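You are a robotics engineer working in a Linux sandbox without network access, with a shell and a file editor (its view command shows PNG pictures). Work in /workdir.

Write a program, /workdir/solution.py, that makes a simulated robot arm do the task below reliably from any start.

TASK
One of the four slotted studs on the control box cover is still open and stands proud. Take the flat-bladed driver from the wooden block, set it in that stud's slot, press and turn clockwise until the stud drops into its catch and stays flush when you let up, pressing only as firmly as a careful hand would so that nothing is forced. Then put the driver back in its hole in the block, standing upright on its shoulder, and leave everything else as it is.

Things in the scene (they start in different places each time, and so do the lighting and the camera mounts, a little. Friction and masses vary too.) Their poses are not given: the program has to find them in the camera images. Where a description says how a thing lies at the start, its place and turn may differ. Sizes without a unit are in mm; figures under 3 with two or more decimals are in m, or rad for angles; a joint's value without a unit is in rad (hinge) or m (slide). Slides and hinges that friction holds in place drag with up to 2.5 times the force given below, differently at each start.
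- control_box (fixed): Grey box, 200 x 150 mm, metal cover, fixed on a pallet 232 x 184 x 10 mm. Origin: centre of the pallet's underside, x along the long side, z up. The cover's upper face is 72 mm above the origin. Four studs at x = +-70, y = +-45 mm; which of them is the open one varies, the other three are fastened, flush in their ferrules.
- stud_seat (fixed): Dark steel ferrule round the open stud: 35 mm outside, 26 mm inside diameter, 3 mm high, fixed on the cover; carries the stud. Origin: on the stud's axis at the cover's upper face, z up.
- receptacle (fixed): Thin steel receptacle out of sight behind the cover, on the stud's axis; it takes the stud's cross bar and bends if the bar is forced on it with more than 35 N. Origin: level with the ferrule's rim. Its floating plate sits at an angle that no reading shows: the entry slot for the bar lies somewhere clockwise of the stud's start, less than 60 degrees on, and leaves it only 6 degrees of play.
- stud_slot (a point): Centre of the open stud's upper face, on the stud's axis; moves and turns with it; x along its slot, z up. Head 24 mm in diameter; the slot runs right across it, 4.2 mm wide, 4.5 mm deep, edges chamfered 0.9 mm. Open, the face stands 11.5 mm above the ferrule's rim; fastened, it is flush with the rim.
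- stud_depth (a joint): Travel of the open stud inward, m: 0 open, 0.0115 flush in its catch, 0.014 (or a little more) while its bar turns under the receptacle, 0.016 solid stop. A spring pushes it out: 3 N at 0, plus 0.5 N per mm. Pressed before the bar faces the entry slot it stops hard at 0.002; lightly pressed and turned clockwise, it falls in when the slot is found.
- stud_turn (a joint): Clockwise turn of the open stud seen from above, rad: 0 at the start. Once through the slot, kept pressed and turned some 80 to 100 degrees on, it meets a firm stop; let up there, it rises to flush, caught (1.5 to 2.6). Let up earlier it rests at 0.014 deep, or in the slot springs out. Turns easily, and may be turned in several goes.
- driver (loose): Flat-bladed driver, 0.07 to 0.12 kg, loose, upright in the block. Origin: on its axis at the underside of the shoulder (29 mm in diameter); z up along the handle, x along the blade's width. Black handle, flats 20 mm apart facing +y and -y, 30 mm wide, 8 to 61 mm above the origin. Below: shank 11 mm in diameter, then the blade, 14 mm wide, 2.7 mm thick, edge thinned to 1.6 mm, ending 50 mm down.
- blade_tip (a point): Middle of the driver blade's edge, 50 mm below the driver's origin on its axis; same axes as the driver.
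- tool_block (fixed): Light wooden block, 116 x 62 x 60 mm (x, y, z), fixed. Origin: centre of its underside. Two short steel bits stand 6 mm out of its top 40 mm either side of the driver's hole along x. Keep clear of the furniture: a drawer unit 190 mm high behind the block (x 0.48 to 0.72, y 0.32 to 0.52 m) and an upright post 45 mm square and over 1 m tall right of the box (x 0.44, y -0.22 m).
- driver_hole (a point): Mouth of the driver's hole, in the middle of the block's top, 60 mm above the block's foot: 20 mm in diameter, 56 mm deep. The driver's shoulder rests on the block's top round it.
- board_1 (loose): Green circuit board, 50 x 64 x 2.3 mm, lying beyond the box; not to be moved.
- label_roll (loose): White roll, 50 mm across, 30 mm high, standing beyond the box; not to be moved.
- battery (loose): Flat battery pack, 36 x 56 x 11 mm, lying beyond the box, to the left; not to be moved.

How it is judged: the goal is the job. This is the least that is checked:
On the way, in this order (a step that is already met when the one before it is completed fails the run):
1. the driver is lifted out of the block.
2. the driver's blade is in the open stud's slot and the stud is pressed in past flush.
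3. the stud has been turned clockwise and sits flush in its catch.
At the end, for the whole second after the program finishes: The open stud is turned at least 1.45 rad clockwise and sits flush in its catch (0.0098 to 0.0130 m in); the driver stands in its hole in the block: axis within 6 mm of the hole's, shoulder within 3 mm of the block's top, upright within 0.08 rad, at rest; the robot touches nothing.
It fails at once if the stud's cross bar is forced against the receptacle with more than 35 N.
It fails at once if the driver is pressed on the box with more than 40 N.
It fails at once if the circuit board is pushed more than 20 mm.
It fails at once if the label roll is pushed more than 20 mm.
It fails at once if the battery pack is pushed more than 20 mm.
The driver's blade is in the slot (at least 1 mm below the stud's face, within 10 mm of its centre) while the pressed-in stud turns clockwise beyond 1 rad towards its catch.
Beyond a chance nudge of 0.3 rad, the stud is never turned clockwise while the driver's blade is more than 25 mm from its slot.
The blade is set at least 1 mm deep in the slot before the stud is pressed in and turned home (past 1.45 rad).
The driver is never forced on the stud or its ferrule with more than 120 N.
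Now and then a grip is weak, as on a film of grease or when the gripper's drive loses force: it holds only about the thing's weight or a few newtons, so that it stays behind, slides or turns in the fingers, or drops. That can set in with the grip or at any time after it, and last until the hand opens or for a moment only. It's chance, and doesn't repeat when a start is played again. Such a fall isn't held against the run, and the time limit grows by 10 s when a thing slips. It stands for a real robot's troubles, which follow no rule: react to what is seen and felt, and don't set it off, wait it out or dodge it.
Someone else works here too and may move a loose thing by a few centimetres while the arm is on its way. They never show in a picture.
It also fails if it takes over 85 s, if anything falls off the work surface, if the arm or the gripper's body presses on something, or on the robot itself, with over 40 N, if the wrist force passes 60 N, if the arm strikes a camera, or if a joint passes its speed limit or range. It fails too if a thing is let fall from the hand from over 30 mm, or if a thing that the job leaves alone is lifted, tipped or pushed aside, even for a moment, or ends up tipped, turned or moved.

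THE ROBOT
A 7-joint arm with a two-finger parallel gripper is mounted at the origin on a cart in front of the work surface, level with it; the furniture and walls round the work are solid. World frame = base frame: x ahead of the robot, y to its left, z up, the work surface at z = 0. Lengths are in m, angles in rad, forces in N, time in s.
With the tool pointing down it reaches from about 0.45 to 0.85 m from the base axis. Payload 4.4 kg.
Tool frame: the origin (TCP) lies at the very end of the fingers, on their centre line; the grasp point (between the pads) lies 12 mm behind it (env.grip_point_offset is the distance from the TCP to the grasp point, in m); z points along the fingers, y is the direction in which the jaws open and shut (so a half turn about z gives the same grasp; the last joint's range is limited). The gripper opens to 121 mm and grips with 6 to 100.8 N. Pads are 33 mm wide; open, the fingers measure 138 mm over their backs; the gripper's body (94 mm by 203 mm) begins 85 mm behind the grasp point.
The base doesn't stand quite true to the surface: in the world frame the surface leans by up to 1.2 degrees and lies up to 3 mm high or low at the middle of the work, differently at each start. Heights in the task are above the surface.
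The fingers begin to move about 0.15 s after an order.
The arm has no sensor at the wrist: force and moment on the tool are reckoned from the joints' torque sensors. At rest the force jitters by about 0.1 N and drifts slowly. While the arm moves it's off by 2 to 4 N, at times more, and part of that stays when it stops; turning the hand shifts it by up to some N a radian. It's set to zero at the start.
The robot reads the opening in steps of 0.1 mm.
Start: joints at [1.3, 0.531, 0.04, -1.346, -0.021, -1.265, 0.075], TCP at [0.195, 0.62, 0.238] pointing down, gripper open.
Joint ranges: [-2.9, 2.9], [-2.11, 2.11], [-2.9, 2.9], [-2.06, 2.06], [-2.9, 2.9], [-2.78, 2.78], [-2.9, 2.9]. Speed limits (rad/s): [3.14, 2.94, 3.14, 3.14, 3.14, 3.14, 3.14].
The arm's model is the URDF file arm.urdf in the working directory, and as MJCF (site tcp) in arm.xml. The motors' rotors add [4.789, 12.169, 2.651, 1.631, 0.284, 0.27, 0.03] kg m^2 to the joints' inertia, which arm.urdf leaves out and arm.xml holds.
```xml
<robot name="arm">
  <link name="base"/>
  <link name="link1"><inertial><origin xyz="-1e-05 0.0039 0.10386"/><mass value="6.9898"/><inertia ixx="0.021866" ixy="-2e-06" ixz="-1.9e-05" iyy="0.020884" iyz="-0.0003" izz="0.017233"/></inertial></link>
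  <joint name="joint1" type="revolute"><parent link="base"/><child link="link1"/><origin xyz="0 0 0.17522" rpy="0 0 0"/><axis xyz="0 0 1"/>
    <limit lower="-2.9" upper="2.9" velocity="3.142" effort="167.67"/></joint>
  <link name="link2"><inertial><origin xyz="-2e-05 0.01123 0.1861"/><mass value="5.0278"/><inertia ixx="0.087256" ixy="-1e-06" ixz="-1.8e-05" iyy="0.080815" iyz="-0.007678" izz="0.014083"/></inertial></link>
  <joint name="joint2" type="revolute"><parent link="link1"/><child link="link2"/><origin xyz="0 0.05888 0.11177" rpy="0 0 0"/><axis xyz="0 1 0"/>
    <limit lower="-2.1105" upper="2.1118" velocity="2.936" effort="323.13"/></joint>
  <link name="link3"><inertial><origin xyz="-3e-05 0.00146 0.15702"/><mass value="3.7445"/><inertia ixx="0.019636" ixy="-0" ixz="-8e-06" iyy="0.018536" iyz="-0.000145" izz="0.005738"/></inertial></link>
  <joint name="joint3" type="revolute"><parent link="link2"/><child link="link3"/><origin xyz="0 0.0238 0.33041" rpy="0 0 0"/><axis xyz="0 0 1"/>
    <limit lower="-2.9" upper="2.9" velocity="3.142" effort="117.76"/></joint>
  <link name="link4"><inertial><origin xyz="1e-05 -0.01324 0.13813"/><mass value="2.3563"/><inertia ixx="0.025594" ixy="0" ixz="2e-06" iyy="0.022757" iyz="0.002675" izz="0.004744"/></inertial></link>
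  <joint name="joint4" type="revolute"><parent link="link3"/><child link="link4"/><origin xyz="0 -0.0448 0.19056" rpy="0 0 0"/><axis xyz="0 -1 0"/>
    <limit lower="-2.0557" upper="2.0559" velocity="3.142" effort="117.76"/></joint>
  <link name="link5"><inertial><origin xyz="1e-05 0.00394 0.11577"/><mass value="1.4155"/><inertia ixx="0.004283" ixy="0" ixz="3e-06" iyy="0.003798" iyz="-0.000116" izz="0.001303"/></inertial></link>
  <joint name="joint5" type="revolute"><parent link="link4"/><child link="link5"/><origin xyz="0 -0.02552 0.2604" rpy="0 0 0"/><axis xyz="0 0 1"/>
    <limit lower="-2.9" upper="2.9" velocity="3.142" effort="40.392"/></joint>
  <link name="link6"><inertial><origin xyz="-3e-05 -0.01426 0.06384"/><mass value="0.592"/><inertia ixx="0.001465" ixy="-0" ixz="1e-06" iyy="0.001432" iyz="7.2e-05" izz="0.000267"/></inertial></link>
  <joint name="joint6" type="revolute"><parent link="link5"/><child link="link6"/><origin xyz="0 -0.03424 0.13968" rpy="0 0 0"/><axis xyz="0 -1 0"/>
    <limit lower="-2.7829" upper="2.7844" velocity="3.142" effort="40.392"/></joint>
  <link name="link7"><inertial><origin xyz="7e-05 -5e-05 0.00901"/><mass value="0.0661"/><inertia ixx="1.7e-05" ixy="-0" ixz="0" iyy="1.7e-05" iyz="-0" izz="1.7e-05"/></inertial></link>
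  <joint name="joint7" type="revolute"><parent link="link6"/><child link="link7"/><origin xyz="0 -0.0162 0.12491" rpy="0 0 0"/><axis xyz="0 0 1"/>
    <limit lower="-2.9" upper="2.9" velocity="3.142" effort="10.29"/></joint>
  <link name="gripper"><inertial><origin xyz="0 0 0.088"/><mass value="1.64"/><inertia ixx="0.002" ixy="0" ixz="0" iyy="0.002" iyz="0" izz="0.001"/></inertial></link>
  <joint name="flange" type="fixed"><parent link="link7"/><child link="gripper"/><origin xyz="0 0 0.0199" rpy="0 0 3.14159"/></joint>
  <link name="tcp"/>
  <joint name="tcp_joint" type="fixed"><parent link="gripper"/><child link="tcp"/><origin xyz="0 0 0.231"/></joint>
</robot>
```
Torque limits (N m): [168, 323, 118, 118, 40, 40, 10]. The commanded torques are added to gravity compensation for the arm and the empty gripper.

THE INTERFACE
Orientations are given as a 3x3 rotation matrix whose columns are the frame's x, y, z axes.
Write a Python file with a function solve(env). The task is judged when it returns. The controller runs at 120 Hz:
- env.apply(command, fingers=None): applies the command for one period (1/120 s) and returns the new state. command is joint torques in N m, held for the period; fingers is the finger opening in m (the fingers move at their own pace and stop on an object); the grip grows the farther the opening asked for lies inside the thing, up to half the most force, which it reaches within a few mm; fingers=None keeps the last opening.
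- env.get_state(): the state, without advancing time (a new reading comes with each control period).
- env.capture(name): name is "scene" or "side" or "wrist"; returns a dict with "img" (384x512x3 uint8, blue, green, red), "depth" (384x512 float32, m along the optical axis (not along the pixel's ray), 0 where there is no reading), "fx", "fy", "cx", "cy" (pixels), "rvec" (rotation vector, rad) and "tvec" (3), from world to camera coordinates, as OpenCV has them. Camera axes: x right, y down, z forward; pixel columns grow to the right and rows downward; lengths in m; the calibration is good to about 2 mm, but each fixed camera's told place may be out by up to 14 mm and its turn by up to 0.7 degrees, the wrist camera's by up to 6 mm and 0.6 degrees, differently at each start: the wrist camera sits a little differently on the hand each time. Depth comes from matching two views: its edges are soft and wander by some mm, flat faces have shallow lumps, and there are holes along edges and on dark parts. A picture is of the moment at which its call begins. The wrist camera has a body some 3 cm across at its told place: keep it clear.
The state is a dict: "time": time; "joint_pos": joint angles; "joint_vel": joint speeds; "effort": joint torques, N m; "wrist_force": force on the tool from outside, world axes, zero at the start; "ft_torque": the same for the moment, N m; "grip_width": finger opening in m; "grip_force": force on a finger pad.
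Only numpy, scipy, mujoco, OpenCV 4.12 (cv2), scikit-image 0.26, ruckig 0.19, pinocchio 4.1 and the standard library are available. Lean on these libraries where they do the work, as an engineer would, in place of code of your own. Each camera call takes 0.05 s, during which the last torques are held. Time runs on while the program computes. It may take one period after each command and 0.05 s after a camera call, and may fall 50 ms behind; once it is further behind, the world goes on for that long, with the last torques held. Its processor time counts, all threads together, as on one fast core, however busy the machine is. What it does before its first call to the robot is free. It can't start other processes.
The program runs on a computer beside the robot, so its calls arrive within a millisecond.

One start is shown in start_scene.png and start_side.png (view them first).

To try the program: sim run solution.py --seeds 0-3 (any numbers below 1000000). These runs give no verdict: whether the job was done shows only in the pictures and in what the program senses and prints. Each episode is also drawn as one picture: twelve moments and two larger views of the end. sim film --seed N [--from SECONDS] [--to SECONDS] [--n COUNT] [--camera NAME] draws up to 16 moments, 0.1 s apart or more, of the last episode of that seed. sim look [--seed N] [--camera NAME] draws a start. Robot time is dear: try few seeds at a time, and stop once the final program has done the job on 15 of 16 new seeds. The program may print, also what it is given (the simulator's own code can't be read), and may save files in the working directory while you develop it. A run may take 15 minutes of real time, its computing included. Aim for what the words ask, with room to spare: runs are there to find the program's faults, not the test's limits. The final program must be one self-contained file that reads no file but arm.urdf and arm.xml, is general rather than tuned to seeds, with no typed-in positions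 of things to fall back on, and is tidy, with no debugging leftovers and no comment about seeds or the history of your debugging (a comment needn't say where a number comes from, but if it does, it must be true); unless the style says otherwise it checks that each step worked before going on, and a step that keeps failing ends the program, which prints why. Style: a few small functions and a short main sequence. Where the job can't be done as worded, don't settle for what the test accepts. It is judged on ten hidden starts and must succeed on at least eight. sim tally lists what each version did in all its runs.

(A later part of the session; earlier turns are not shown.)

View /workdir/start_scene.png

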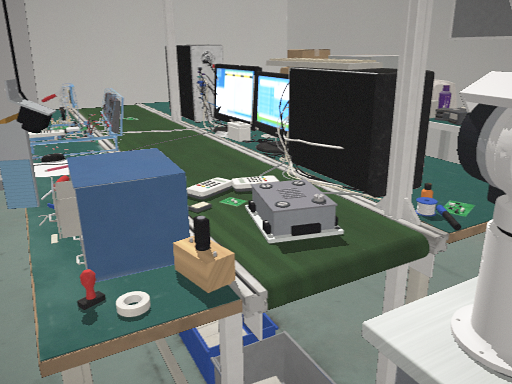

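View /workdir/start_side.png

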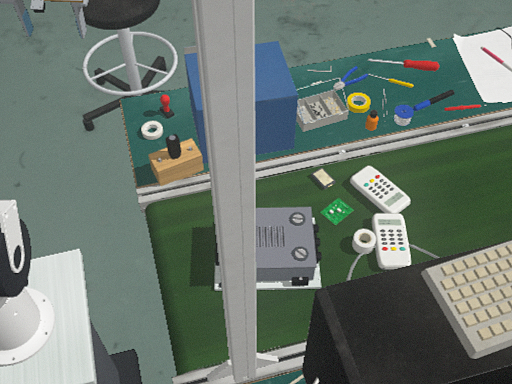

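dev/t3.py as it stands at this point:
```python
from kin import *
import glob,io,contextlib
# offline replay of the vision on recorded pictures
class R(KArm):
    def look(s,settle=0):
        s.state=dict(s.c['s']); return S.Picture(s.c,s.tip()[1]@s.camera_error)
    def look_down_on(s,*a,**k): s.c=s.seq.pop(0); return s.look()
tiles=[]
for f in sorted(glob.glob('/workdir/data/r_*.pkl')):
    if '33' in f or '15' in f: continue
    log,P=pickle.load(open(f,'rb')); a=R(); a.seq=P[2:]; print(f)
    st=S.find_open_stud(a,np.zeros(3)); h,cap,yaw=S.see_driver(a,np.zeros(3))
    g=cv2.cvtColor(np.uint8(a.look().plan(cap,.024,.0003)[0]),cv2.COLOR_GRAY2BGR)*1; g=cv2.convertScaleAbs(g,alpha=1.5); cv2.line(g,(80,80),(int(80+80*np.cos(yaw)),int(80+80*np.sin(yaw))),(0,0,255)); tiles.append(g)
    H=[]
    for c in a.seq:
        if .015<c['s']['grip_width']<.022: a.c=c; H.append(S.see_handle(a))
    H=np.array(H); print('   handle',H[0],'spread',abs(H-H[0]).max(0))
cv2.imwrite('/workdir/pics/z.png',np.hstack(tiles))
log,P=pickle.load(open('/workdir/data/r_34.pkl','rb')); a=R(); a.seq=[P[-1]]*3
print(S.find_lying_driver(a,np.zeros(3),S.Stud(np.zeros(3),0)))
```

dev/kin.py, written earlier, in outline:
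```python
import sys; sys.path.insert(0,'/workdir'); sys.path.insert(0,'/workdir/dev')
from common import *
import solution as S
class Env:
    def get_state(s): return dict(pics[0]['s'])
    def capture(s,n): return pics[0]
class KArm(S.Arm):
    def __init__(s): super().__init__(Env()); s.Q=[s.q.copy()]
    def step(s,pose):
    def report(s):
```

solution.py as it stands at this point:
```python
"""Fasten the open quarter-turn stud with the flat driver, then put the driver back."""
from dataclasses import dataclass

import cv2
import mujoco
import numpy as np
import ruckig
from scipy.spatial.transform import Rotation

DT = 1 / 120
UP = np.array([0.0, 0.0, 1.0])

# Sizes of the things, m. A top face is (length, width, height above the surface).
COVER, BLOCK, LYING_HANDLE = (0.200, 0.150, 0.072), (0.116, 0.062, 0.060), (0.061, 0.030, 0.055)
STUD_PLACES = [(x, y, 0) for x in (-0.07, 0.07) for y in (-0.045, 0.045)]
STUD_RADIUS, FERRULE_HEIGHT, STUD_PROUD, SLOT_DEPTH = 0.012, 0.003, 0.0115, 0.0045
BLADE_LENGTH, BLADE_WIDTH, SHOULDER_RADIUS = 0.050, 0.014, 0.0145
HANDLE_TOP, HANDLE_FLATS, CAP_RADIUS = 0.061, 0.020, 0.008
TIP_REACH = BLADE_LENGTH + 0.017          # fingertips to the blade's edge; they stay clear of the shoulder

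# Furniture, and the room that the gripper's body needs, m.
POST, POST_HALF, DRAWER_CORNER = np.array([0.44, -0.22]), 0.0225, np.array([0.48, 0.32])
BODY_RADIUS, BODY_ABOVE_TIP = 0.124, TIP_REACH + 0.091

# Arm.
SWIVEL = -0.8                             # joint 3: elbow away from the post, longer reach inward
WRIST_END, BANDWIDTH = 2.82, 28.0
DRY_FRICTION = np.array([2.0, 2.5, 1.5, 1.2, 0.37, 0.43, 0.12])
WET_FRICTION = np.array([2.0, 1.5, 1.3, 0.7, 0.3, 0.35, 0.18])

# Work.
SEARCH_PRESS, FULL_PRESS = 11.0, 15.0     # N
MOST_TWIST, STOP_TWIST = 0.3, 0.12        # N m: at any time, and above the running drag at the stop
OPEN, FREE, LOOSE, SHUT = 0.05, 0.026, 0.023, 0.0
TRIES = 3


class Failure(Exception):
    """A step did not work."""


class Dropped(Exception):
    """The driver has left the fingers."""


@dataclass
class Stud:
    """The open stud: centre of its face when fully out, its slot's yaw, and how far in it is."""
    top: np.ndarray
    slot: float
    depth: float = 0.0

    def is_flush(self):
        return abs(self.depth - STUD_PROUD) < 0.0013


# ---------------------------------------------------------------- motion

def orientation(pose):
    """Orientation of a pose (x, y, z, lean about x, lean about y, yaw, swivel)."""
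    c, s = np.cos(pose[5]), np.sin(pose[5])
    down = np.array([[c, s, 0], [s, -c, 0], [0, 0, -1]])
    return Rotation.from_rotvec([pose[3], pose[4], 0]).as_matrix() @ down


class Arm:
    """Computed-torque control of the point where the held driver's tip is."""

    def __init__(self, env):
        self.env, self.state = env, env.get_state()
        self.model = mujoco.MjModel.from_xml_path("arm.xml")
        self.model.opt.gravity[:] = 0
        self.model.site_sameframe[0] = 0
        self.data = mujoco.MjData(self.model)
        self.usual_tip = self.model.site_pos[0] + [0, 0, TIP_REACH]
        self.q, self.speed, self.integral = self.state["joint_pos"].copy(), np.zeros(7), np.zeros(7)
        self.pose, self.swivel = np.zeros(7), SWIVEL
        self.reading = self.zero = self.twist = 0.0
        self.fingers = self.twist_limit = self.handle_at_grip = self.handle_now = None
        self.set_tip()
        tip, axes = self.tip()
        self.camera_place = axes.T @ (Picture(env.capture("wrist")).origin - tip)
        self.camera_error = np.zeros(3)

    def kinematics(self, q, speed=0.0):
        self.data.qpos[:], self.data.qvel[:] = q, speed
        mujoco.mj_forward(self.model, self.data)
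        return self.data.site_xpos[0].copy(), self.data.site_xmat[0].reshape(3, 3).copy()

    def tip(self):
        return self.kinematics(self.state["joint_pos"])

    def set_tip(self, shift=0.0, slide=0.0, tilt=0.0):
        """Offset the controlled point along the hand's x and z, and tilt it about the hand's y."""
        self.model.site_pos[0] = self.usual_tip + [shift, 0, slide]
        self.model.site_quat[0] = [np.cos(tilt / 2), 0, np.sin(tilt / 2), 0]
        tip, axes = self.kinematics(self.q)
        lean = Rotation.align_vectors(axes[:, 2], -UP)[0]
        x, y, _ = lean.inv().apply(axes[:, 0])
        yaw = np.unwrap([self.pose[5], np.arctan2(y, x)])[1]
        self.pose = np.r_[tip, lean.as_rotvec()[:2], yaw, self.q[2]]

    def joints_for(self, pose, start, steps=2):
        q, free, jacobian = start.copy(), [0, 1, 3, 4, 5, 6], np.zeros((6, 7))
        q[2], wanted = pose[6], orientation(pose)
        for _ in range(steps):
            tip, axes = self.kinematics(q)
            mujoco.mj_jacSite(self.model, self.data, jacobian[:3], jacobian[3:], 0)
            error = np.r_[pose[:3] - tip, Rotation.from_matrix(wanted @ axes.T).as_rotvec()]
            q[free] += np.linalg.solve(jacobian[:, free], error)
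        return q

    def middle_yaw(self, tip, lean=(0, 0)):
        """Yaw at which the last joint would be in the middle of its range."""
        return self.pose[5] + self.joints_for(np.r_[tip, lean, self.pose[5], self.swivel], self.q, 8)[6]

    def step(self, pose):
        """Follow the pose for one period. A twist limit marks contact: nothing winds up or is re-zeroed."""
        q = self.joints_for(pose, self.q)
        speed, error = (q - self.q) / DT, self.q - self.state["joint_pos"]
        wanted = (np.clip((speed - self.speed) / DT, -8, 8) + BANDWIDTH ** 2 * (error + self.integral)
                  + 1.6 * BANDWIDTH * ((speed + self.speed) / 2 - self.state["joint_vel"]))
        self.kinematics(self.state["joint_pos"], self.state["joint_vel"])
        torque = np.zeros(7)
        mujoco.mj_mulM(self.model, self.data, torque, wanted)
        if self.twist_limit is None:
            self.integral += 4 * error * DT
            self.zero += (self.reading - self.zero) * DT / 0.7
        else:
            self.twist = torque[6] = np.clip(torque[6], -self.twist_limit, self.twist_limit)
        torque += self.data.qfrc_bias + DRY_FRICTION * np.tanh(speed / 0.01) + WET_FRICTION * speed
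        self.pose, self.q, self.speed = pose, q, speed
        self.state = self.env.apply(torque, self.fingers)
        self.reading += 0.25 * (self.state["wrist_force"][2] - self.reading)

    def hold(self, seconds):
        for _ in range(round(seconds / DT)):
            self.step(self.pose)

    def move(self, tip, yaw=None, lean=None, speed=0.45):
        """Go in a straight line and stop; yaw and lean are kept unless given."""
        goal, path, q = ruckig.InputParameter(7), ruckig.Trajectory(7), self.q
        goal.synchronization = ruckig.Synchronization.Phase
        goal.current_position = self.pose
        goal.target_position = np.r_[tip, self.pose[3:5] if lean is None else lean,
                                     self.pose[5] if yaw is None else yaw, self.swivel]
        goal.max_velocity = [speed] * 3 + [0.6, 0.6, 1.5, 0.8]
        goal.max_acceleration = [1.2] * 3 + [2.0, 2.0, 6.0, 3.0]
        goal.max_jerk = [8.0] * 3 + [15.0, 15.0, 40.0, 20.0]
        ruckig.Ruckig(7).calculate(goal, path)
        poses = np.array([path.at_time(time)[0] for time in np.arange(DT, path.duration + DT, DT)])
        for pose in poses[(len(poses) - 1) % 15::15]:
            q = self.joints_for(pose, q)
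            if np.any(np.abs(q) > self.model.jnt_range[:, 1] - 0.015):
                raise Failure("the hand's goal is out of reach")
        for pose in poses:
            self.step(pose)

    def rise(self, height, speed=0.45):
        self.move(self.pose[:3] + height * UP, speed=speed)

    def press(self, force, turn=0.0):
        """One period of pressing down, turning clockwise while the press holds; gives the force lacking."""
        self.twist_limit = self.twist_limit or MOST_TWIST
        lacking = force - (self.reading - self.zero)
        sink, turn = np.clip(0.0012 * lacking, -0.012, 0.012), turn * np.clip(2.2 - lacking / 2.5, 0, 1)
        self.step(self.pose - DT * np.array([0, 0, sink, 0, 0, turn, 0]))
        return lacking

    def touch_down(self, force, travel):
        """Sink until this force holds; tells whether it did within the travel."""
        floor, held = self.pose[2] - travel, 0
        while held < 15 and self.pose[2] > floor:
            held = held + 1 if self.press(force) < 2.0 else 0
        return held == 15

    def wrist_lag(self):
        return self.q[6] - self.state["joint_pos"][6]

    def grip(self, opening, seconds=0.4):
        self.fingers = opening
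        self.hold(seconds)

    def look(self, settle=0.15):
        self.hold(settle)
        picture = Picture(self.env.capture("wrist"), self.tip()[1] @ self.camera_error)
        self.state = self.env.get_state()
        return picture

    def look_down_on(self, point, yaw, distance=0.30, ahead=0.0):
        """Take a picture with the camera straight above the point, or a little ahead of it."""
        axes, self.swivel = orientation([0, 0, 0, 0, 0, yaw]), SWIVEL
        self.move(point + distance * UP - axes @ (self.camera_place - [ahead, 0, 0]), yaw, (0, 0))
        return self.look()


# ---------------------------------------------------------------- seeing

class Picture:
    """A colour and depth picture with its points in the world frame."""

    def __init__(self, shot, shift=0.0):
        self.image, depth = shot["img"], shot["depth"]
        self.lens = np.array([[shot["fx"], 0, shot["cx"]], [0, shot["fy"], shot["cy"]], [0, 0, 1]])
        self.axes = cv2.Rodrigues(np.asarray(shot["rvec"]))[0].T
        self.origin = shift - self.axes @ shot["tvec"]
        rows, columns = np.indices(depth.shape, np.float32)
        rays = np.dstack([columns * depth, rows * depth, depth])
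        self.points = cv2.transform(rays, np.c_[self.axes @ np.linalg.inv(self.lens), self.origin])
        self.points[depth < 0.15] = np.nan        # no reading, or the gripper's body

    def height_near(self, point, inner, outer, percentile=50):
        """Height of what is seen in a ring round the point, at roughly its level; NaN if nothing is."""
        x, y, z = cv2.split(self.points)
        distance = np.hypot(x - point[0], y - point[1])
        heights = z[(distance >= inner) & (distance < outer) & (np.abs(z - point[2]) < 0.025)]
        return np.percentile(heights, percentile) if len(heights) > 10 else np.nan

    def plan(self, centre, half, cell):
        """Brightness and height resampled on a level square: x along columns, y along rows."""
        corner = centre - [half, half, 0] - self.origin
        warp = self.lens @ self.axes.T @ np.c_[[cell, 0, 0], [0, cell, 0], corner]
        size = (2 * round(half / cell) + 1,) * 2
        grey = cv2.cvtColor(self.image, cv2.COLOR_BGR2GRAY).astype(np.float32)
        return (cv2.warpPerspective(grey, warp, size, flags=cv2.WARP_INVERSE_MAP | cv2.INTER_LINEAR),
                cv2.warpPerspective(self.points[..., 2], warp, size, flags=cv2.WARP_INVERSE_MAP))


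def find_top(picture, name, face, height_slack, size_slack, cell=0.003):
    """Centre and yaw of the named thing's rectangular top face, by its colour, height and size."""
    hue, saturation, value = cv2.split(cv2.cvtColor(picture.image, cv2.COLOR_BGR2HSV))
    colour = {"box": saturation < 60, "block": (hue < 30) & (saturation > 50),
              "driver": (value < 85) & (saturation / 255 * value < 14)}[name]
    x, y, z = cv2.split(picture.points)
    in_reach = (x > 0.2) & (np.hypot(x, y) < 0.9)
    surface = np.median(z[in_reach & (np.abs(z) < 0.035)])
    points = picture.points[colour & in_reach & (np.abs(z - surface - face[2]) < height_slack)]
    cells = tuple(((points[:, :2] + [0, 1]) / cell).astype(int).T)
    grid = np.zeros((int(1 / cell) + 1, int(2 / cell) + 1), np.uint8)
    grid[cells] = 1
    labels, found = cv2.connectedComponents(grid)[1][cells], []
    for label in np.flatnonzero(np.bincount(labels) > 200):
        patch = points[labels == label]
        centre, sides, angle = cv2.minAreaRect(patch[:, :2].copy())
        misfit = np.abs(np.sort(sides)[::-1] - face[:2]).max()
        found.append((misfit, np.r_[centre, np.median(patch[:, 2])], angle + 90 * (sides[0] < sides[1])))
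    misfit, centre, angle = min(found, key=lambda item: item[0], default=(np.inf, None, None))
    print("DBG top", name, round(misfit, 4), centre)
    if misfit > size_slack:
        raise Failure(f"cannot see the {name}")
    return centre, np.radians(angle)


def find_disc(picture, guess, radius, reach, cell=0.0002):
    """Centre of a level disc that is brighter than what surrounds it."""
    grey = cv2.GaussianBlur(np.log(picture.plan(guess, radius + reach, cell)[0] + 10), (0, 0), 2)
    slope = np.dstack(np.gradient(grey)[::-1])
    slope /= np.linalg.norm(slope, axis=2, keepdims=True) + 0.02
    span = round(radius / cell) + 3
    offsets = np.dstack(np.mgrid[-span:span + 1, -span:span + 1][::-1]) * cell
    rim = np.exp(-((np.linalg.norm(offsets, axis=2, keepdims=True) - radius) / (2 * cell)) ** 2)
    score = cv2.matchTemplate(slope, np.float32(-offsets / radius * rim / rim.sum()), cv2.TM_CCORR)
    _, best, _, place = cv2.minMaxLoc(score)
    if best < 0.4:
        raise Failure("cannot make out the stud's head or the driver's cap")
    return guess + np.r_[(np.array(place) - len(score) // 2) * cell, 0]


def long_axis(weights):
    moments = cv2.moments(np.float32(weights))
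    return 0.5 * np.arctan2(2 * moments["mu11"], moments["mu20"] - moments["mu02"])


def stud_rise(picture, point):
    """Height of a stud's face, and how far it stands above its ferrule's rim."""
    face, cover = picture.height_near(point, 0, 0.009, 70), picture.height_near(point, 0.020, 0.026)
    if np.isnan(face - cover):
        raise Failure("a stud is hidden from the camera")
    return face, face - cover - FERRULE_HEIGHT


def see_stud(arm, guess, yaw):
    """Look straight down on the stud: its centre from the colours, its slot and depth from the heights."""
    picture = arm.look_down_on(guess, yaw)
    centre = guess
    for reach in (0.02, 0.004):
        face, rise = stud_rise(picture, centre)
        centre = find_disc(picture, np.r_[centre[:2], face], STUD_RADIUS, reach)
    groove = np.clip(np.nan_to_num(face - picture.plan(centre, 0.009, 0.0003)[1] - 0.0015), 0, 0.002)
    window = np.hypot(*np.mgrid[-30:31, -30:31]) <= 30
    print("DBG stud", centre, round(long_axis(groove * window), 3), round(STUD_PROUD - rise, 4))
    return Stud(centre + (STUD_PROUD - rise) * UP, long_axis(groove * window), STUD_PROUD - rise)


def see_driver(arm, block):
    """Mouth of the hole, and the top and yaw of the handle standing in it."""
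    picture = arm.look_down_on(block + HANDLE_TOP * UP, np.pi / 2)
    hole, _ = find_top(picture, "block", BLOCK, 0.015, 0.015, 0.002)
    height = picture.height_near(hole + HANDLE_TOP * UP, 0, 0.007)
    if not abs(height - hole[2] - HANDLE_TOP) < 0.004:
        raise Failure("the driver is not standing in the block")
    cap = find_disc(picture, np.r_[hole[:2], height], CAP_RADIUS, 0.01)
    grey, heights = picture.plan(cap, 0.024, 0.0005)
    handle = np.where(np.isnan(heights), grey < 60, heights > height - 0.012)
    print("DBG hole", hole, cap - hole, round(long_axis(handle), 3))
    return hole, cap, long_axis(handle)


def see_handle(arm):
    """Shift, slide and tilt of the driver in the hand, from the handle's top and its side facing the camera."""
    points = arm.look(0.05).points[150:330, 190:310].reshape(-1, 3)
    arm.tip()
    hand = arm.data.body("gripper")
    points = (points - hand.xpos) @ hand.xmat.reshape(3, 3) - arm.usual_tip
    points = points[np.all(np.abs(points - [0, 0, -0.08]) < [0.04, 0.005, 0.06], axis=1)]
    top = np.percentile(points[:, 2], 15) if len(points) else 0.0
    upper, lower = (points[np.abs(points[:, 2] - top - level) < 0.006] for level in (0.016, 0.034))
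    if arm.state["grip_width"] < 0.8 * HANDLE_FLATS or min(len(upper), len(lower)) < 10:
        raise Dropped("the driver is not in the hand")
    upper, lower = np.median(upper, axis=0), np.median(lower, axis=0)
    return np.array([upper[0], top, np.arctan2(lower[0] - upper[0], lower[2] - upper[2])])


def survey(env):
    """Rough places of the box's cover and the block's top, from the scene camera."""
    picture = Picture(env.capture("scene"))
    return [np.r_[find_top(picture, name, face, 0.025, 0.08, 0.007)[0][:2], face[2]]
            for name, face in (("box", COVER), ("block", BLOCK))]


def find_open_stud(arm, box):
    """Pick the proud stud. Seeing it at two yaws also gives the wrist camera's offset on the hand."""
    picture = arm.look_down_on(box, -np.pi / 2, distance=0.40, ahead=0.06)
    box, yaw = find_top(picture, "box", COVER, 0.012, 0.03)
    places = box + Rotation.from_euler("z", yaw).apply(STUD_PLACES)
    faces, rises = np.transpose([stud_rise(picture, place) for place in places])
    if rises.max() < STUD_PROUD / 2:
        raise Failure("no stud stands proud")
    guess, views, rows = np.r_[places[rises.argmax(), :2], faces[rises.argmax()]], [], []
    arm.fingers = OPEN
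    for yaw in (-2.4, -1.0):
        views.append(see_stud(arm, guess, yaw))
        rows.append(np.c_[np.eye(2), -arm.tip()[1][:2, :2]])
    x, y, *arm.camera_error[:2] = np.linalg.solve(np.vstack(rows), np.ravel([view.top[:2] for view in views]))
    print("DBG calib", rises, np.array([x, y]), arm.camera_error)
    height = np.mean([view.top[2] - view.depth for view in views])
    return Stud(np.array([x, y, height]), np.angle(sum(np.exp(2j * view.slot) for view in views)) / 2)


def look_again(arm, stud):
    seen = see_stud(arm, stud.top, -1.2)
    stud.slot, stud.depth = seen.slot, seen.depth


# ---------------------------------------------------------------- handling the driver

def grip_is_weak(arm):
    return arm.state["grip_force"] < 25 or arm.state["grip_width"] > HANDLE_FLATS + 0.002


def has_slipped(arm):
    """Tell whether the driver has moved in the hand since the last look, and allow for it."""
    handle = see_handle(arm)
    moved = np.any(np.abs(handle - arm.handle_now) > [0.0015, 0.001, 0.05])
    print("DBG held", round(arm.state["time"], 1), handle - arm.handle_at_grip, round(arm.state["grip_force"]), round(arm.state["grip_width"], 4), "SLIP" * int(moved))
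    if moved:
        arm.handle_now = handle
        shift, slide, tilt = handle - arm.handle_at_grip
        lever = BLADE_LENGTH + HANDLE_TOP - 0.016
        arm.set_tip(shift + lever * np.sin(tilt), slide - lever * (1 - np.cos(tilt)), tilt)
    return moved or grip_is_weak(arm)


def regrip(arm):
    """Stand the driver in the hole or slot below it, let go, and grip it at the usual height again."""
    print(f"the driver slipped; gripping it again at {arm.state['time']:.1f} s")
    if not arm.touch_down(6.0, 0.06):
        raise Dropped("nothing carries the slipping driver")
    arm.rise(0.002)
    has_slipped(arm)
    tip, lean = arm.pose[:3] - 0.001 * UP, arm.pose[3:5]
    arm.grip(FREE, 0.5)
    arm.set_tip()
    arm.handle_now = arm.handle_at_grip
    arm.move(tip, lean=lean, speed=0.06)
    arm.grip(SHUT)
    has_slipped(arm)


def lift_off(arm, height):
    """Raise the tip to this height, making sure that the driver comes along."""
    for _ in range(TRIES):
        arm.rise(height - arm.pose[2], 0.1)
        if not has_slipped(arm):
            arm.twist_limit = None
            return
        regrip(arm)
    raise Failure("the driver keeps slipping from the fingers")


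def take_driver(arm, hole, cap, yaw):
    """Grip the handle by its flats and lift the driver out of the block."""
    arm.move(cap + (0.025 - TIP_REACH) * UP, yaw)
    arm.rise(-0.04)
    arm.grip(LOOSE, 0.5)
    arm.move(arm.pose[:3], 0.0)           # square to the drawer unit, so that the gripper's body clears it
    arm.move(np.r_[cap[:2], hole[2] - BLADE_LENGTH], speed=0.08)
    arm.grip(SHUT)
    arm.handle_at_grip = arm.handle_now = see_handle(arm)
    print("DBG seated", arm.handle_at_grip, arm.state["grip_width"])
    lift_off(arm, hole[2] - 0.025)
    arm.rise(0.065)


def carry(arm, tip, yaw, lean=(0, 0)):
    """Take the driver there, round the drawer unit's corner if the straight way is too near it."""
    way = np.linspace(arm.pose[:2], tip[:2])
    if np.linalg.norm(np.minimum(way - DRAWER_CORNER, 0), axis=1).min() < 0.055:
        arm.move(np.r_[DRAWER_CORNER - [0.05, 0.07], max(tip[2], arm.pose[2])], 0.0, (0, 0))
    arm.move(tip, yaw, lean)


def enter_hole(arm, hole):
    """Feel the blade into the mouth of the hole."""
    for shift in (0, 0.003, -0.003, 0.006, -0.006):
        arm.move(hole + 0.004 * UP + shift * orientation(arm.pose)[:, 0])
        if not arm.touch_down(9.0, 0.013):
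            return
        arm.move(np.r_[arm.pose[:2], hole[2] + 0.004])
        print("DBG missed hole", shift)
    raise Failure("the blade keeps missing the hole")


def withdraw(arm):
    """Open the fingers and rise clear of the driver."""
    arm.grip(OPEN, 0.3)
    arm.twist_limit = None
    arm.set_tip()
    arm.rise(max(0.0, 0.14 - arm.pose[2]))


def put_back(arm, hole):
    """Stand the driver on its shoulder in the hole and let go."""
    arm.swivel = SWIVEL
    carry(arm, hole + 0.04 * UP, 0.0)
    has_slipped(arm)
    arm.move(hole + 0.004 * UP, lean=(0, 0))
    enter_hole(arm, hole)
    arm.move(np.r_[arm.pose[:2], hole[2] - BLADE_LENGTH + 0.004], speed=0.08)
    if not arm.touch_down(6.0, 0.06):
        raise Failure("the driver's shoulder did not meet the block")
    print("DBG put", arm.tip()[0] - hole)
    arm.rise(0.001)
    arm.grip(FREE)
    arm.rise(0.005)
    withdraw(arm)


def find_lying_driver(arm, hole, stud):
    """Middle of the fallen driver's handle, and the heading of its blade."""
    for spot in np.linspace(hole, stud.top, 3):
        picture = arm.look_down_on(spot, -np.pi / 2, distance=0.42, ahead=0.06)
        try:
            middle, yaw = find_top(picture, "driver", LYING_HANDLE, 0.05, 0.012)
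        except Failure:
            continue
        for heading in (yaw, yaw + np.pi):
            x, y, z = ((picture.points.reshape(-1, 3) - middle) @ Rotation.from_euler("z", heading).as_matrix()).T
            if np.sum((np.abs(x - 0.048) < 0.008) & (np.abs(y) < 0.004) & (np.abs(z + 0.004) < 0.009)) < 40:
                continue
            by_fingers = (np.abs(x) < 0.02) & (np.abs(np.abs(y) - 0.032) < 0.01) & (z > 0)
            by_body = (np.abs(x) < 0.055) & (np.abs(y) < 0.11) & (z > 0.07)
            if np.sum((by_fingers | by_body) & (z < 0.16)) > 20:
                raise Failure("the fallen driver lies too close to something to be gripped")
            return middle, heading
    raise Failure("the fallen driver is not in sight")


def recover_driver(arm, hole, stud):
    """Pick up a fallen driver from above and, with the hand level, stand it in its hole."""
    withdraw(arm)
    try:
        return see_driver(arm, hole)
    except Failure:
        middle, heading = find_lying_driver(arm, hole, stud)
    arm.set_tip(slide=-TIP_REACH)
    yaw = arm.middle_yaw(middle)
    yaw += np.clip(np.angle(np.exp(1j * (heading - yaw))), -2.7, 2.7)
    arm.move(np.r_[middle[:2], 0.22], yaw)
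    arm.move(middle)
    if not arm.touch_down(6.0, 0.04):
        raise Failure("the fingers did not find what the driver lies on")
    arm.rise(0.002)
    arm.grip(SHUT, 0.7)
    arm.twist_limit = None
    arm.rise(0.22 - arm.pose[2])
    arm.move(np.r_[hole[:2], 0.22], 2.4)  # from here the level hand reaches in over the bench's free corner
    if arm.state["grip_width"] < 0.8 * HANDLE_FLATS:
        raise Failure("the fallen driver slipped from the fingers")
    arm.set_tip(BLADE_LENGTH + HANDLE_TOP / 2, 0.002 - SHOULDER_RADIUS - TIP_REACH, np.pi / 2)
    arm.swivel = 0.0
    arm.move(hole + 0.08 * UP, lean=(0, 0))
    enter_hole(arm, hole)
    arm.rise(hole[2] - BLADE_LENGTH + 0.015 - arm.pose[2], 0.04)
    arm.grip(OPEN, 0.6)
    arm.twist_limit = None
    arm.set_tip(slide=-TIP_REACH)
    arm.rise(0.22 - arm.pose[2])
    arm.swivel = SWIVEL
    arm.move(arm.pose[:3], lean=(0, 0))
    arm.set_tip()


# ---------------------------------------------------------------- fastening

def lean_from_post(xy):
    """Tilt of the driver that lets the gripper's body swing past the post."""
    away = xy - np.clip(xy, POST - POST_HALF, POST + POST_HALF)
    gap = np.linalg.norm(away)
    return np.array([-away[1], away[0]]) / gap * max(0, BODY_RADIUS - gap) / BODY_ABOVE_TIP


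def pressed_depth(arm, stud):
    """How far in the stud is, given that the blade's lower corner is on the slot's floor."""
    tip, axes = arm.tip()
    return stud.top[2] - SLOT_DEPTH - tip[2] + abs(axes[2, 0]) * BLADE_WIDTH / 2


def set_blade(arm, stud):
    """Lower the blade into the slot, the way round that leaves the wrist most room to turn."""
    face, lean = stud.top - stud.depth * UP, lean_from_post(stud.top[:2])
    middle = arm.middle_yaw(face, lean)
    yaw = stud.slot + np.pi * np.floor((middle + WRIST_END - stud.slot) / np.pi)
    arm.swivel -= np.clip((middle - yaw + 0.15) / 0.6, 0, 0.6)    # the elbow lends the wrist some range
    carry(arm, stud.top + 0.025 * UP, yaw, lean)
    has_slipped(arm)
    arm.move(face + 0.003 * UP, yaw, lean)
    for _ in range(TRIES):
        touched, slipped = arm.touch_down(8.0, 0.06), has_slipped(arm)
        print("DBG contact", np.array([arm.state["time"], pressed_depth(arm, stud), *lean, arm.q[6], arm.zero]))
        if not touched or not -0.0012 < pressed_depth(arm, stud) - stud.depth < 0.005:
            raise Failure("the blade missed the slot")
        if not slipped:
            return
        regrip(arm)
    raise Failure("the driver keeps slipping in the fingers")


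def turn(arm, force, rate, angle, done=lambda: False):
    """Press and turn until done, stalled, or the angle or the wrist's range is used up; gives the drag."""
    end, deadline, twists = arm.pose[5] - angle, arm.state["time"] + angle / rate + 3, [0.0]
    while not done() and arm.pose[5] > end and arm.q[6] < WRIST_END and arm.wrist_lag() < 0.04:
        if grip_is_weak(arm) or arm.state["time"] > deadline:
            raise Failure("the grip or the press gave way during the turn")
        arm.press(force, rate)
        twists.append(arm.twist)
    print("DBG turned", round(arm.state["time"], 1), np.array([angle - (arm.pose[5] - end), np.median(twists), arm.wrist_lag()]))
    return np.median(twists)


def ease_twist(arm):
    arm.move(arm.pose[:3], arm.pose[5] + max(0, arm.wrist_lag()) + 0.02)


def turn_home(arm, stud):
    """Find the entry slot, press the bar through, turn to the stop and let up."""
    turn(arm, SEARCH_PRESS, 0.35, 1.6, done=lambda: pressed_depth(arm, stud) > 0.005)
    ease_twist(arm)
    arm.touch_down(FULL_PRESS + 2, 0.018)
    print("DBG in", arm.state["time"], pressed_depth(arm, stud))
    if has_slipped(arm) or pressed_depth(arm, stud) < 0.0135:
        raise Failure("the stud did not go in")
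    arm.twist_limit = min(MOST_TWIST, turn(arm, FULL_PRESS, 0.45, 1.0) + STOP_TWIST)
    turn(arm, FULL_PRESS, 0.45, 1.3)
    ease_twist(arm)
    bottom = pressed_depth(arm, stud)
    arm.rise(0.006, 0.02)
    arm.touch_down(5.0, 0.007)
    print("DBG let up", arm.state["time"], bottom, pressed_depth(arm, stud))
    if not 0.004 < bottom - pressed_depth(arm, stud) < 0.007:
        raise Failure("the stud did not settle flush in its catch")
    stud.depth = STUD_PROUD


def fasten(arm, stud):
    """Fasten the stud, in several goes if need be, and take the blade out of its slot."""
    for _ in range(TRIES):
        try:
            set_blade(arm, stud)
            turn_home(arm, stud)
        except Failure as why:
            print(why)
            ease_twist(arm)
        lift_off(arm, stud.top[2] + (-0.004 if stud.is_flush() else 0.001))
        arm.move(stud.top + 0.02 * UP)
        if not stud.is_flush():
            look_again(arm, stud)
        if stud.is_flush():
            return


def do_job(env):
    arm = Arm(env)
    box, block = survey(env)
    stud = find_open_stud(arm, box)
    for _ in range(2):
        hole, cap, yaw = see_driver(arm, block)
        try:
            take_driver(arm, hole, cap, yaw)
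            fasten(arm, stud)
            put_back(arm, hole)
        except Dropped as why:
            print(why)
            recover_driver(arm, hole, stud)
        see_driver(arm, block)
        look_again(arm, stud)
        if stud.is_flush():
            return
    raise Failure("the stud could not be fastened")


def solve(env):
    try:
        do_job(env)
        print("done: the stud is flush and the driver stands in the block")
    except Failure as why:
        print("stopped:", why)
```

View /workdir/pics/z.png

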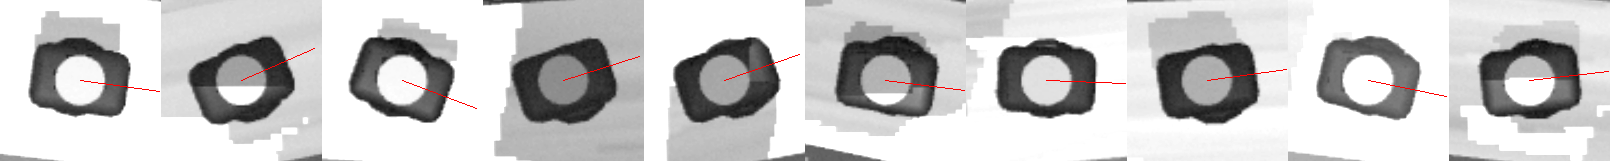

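```bash
cd /workdir; python3 - <<'E'
s=open('dev/main.py').read()
def rep(a,b):
    global s
    assert s.count(a)==1,(a,s.count(a)); s=s.replace(a,b)
a=s.index("        for heading in (yaw, yaw + np.pi):"); b=s.index('    raise Failure("the fallen driver is not in sight")')
s=s[:a]+'''        for heading in (yaw, yaw + np.pi):
            frame = Rotation.from_euler("z", heading)
            x, y, z = ((picture.points.reshape(-1, 3) - middle) @ frame.as_matrix()).T
            shank = (np.abs(x - 0.048) < 0.008) & (np.abs(y) < 0.004) & (np.abs(z + 0.004) < 0.009)
            by_fingers = (np.abs(x) < 0.02) & (np.abs(np.abs(y) - 0.032) < 0.008) & (z > 0) & (z < 0.08)
            body = middle + frame.apply(np.mgrid[-0.055:0.055:5j, -0.11:0.11:9j, 0:1].reshape(3, -1).T)
            if shank.sum() < 30:
                continue
            if by_fingers.sum() > 40 or lean_from_post(middle[:2]).any() or (body[:, :2] > DRAWER_CORNER).all(1).any():
                raise Failure("the fallen driver lies too close to something to be gripped")
            return middle, heading
'''+s[b:]
rep('''    arm.set_tip(slide=-TIP_REACH)
    yaw = arm.middle_yaw(middle)
''','''    arm.set_tip(slide=-TIP_REACH)
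    arm.swivel = 1.5 * SWIVEL
    yaw = arm.middle_yaw(middle)
''')
rep('''    arm.rise(0.22 - arm.pose[2])
    arm.move(np.r_[hole[:2], 0.22], 2.4)''','''    arm.rise(0.22 - arm.pose[2])
    arm.swivel = 0.0
    arm.move(np.r_[hole[:2], 0.22], 2.4)''')
rep('''np.pi / 2)
    arm.swivel = 0.0
''','''np.pi / 2)
''')
open('dev/main.py','w').write(s)
E
cp dev/main.py solution.py; python3 dev/t3.py | tail -2
cat > dev/k3.py <<'E'
from kin import *
import itertools
# kinematic dry run of the whole sequence over the extremes of the layout
S.has_slipped=lambda a:False; S.see_handle=lambda a:np.zeros(3)
KArm.hold=lambda s,t:None; KArm.look=lambda s,*a:None
def td(s,f,tr):
    s.rise(-s.depth.pop(0),.05); return s.ans.pop(0)
KArm.touch_down=td
worst=np.full(7,9.);vm=np.zeros(7)
for sx,sy,slot,hole in itertools.product((.425,.72),(-.125,.17),(-1.5,-.7,-.3,0,.7),([.365,.29,.06],[.42,.385,.06])):
    a=KArm(); hole=np.array(hole); st=S.Stud(np.array([sx,sy,.0865]),slot); box=st.top+[np.sign(.55-sx)*.07,np.sign(-sy)*.05,-.0145]
    try:
        a.look_down_on(box,-np.pi/2,.4,.06); a.look_down_on(st.top,-2.4); a.look_down_on(st.top,-1.); a.look_down_on(hole+.061*S.UP,np.pi/2)
        S.take_driver(a,hole,hole+.061*S.UP,.4); a.depth=[.0095,0.013,.004]; a.ans=[True,False,True]
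        import io,contextlib
        with contextlib.redirect_stdout(io.StringIO()):
            S.set_blade(a,st); q7=a.q[6]; a.rise(-.014); a.move(a.pose[:3],a.pose[5]-min(2.92,2.8-q7)); a.move(st.top+.02*S.UP); S.put_back(a,hole)
        a.look_down_on(hole+.061*S.UP,np.pi/2); a.look_down_on(st.top,-1.2)
    except S.Failure as e: print('FAIL',sx,sy,slot,hole,e,a.pose)
    r=a.report(); worst=np.minimum(worst,r[1]); vm=np.maximum(vm,r[3])
    if q7>-.12: print('short',sx,sy,slot,q7)
print(worst,vm)
S.withdraw=lambda a:None
def no(*a): raise S.Failure
S.see_driver=no
for x,y,h,hole in itertools.product((.40,.5,.68),(0,.18),(0,1.5,3,-1.5),([.365,.29,.06],[.42,.385,.06])):
    a=KArm(); hole=np.array(hole); a.look_down_on(hole,-np.pi/2,.42,.06); a.report()
    S.find_lying_driver=lambda *_:(np.array([x,y,.022]),h); a.depth=[.022,.013]; a.ans=[True,False]; a.state['grip_width']=.03
    try: S.recover_driver(a,hole,None); a.look_down_on(hole+.061*S.UP,np.pi/2); r=a.report(); print(x,y,h,hole[1],r[1].min(),r[3].max(),r[5],end=' | ')
    except S.Failure as e: print('\nFAIL',x,y,h,hole,a.pose)
E
python3 dev/k3.py | grep -v DBG
```

```text
DBG top driver 0.0035 [0.3825 0.1825 0.0214]
(array([0.3825, 0.1825, 0.0214]), np.float64(3.860003926614315))
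Traceback (most recent call last):
  File "/workdir/dev/k3.py", line 13, in <module>
    a.look_down_on(box,-np.pi/2,.4,.06); a.look_down_on(st.top,-2.4); a.look_down_on(st.top,-1.); a.look_down_on(hole+.061*S.UP,np.pi/2)
    ~~~~~~~~~~~~~~^^^^^^^^^^^^^^^^^^^^^
  File "/workdir/solution.py", line 193, in look_down_on
    self.move(point + distance * UP - axes @ (self.camera_place - [ahead, 0, 0]), yaw, (0, 0))
    ~~~~~~~~~^^^^^^^^^^^^^^^^^^^^^^^^^^^^^^^^^^^^^^^^^^^^^^^^^^^^^^^^^^^^^^^^^^^^^^^^^^^^^^^^^
  File "/workdir/solution.py", line 157, in move
    self.step(pose)
    ~~~~~~~~~^^^^^^
  File "/workdir/dev/kin.py", line 11, in step
    s.q=s.joints_for(pose); s.pose=np.array(pose); s.state['joint_pos']=s.q; s.Q.append(s.q.copy())
        ~~~~~~~~~~~~^^^^^^
TypeError: Arm.joints_for() missing 1 required positional argument: 'start'
```

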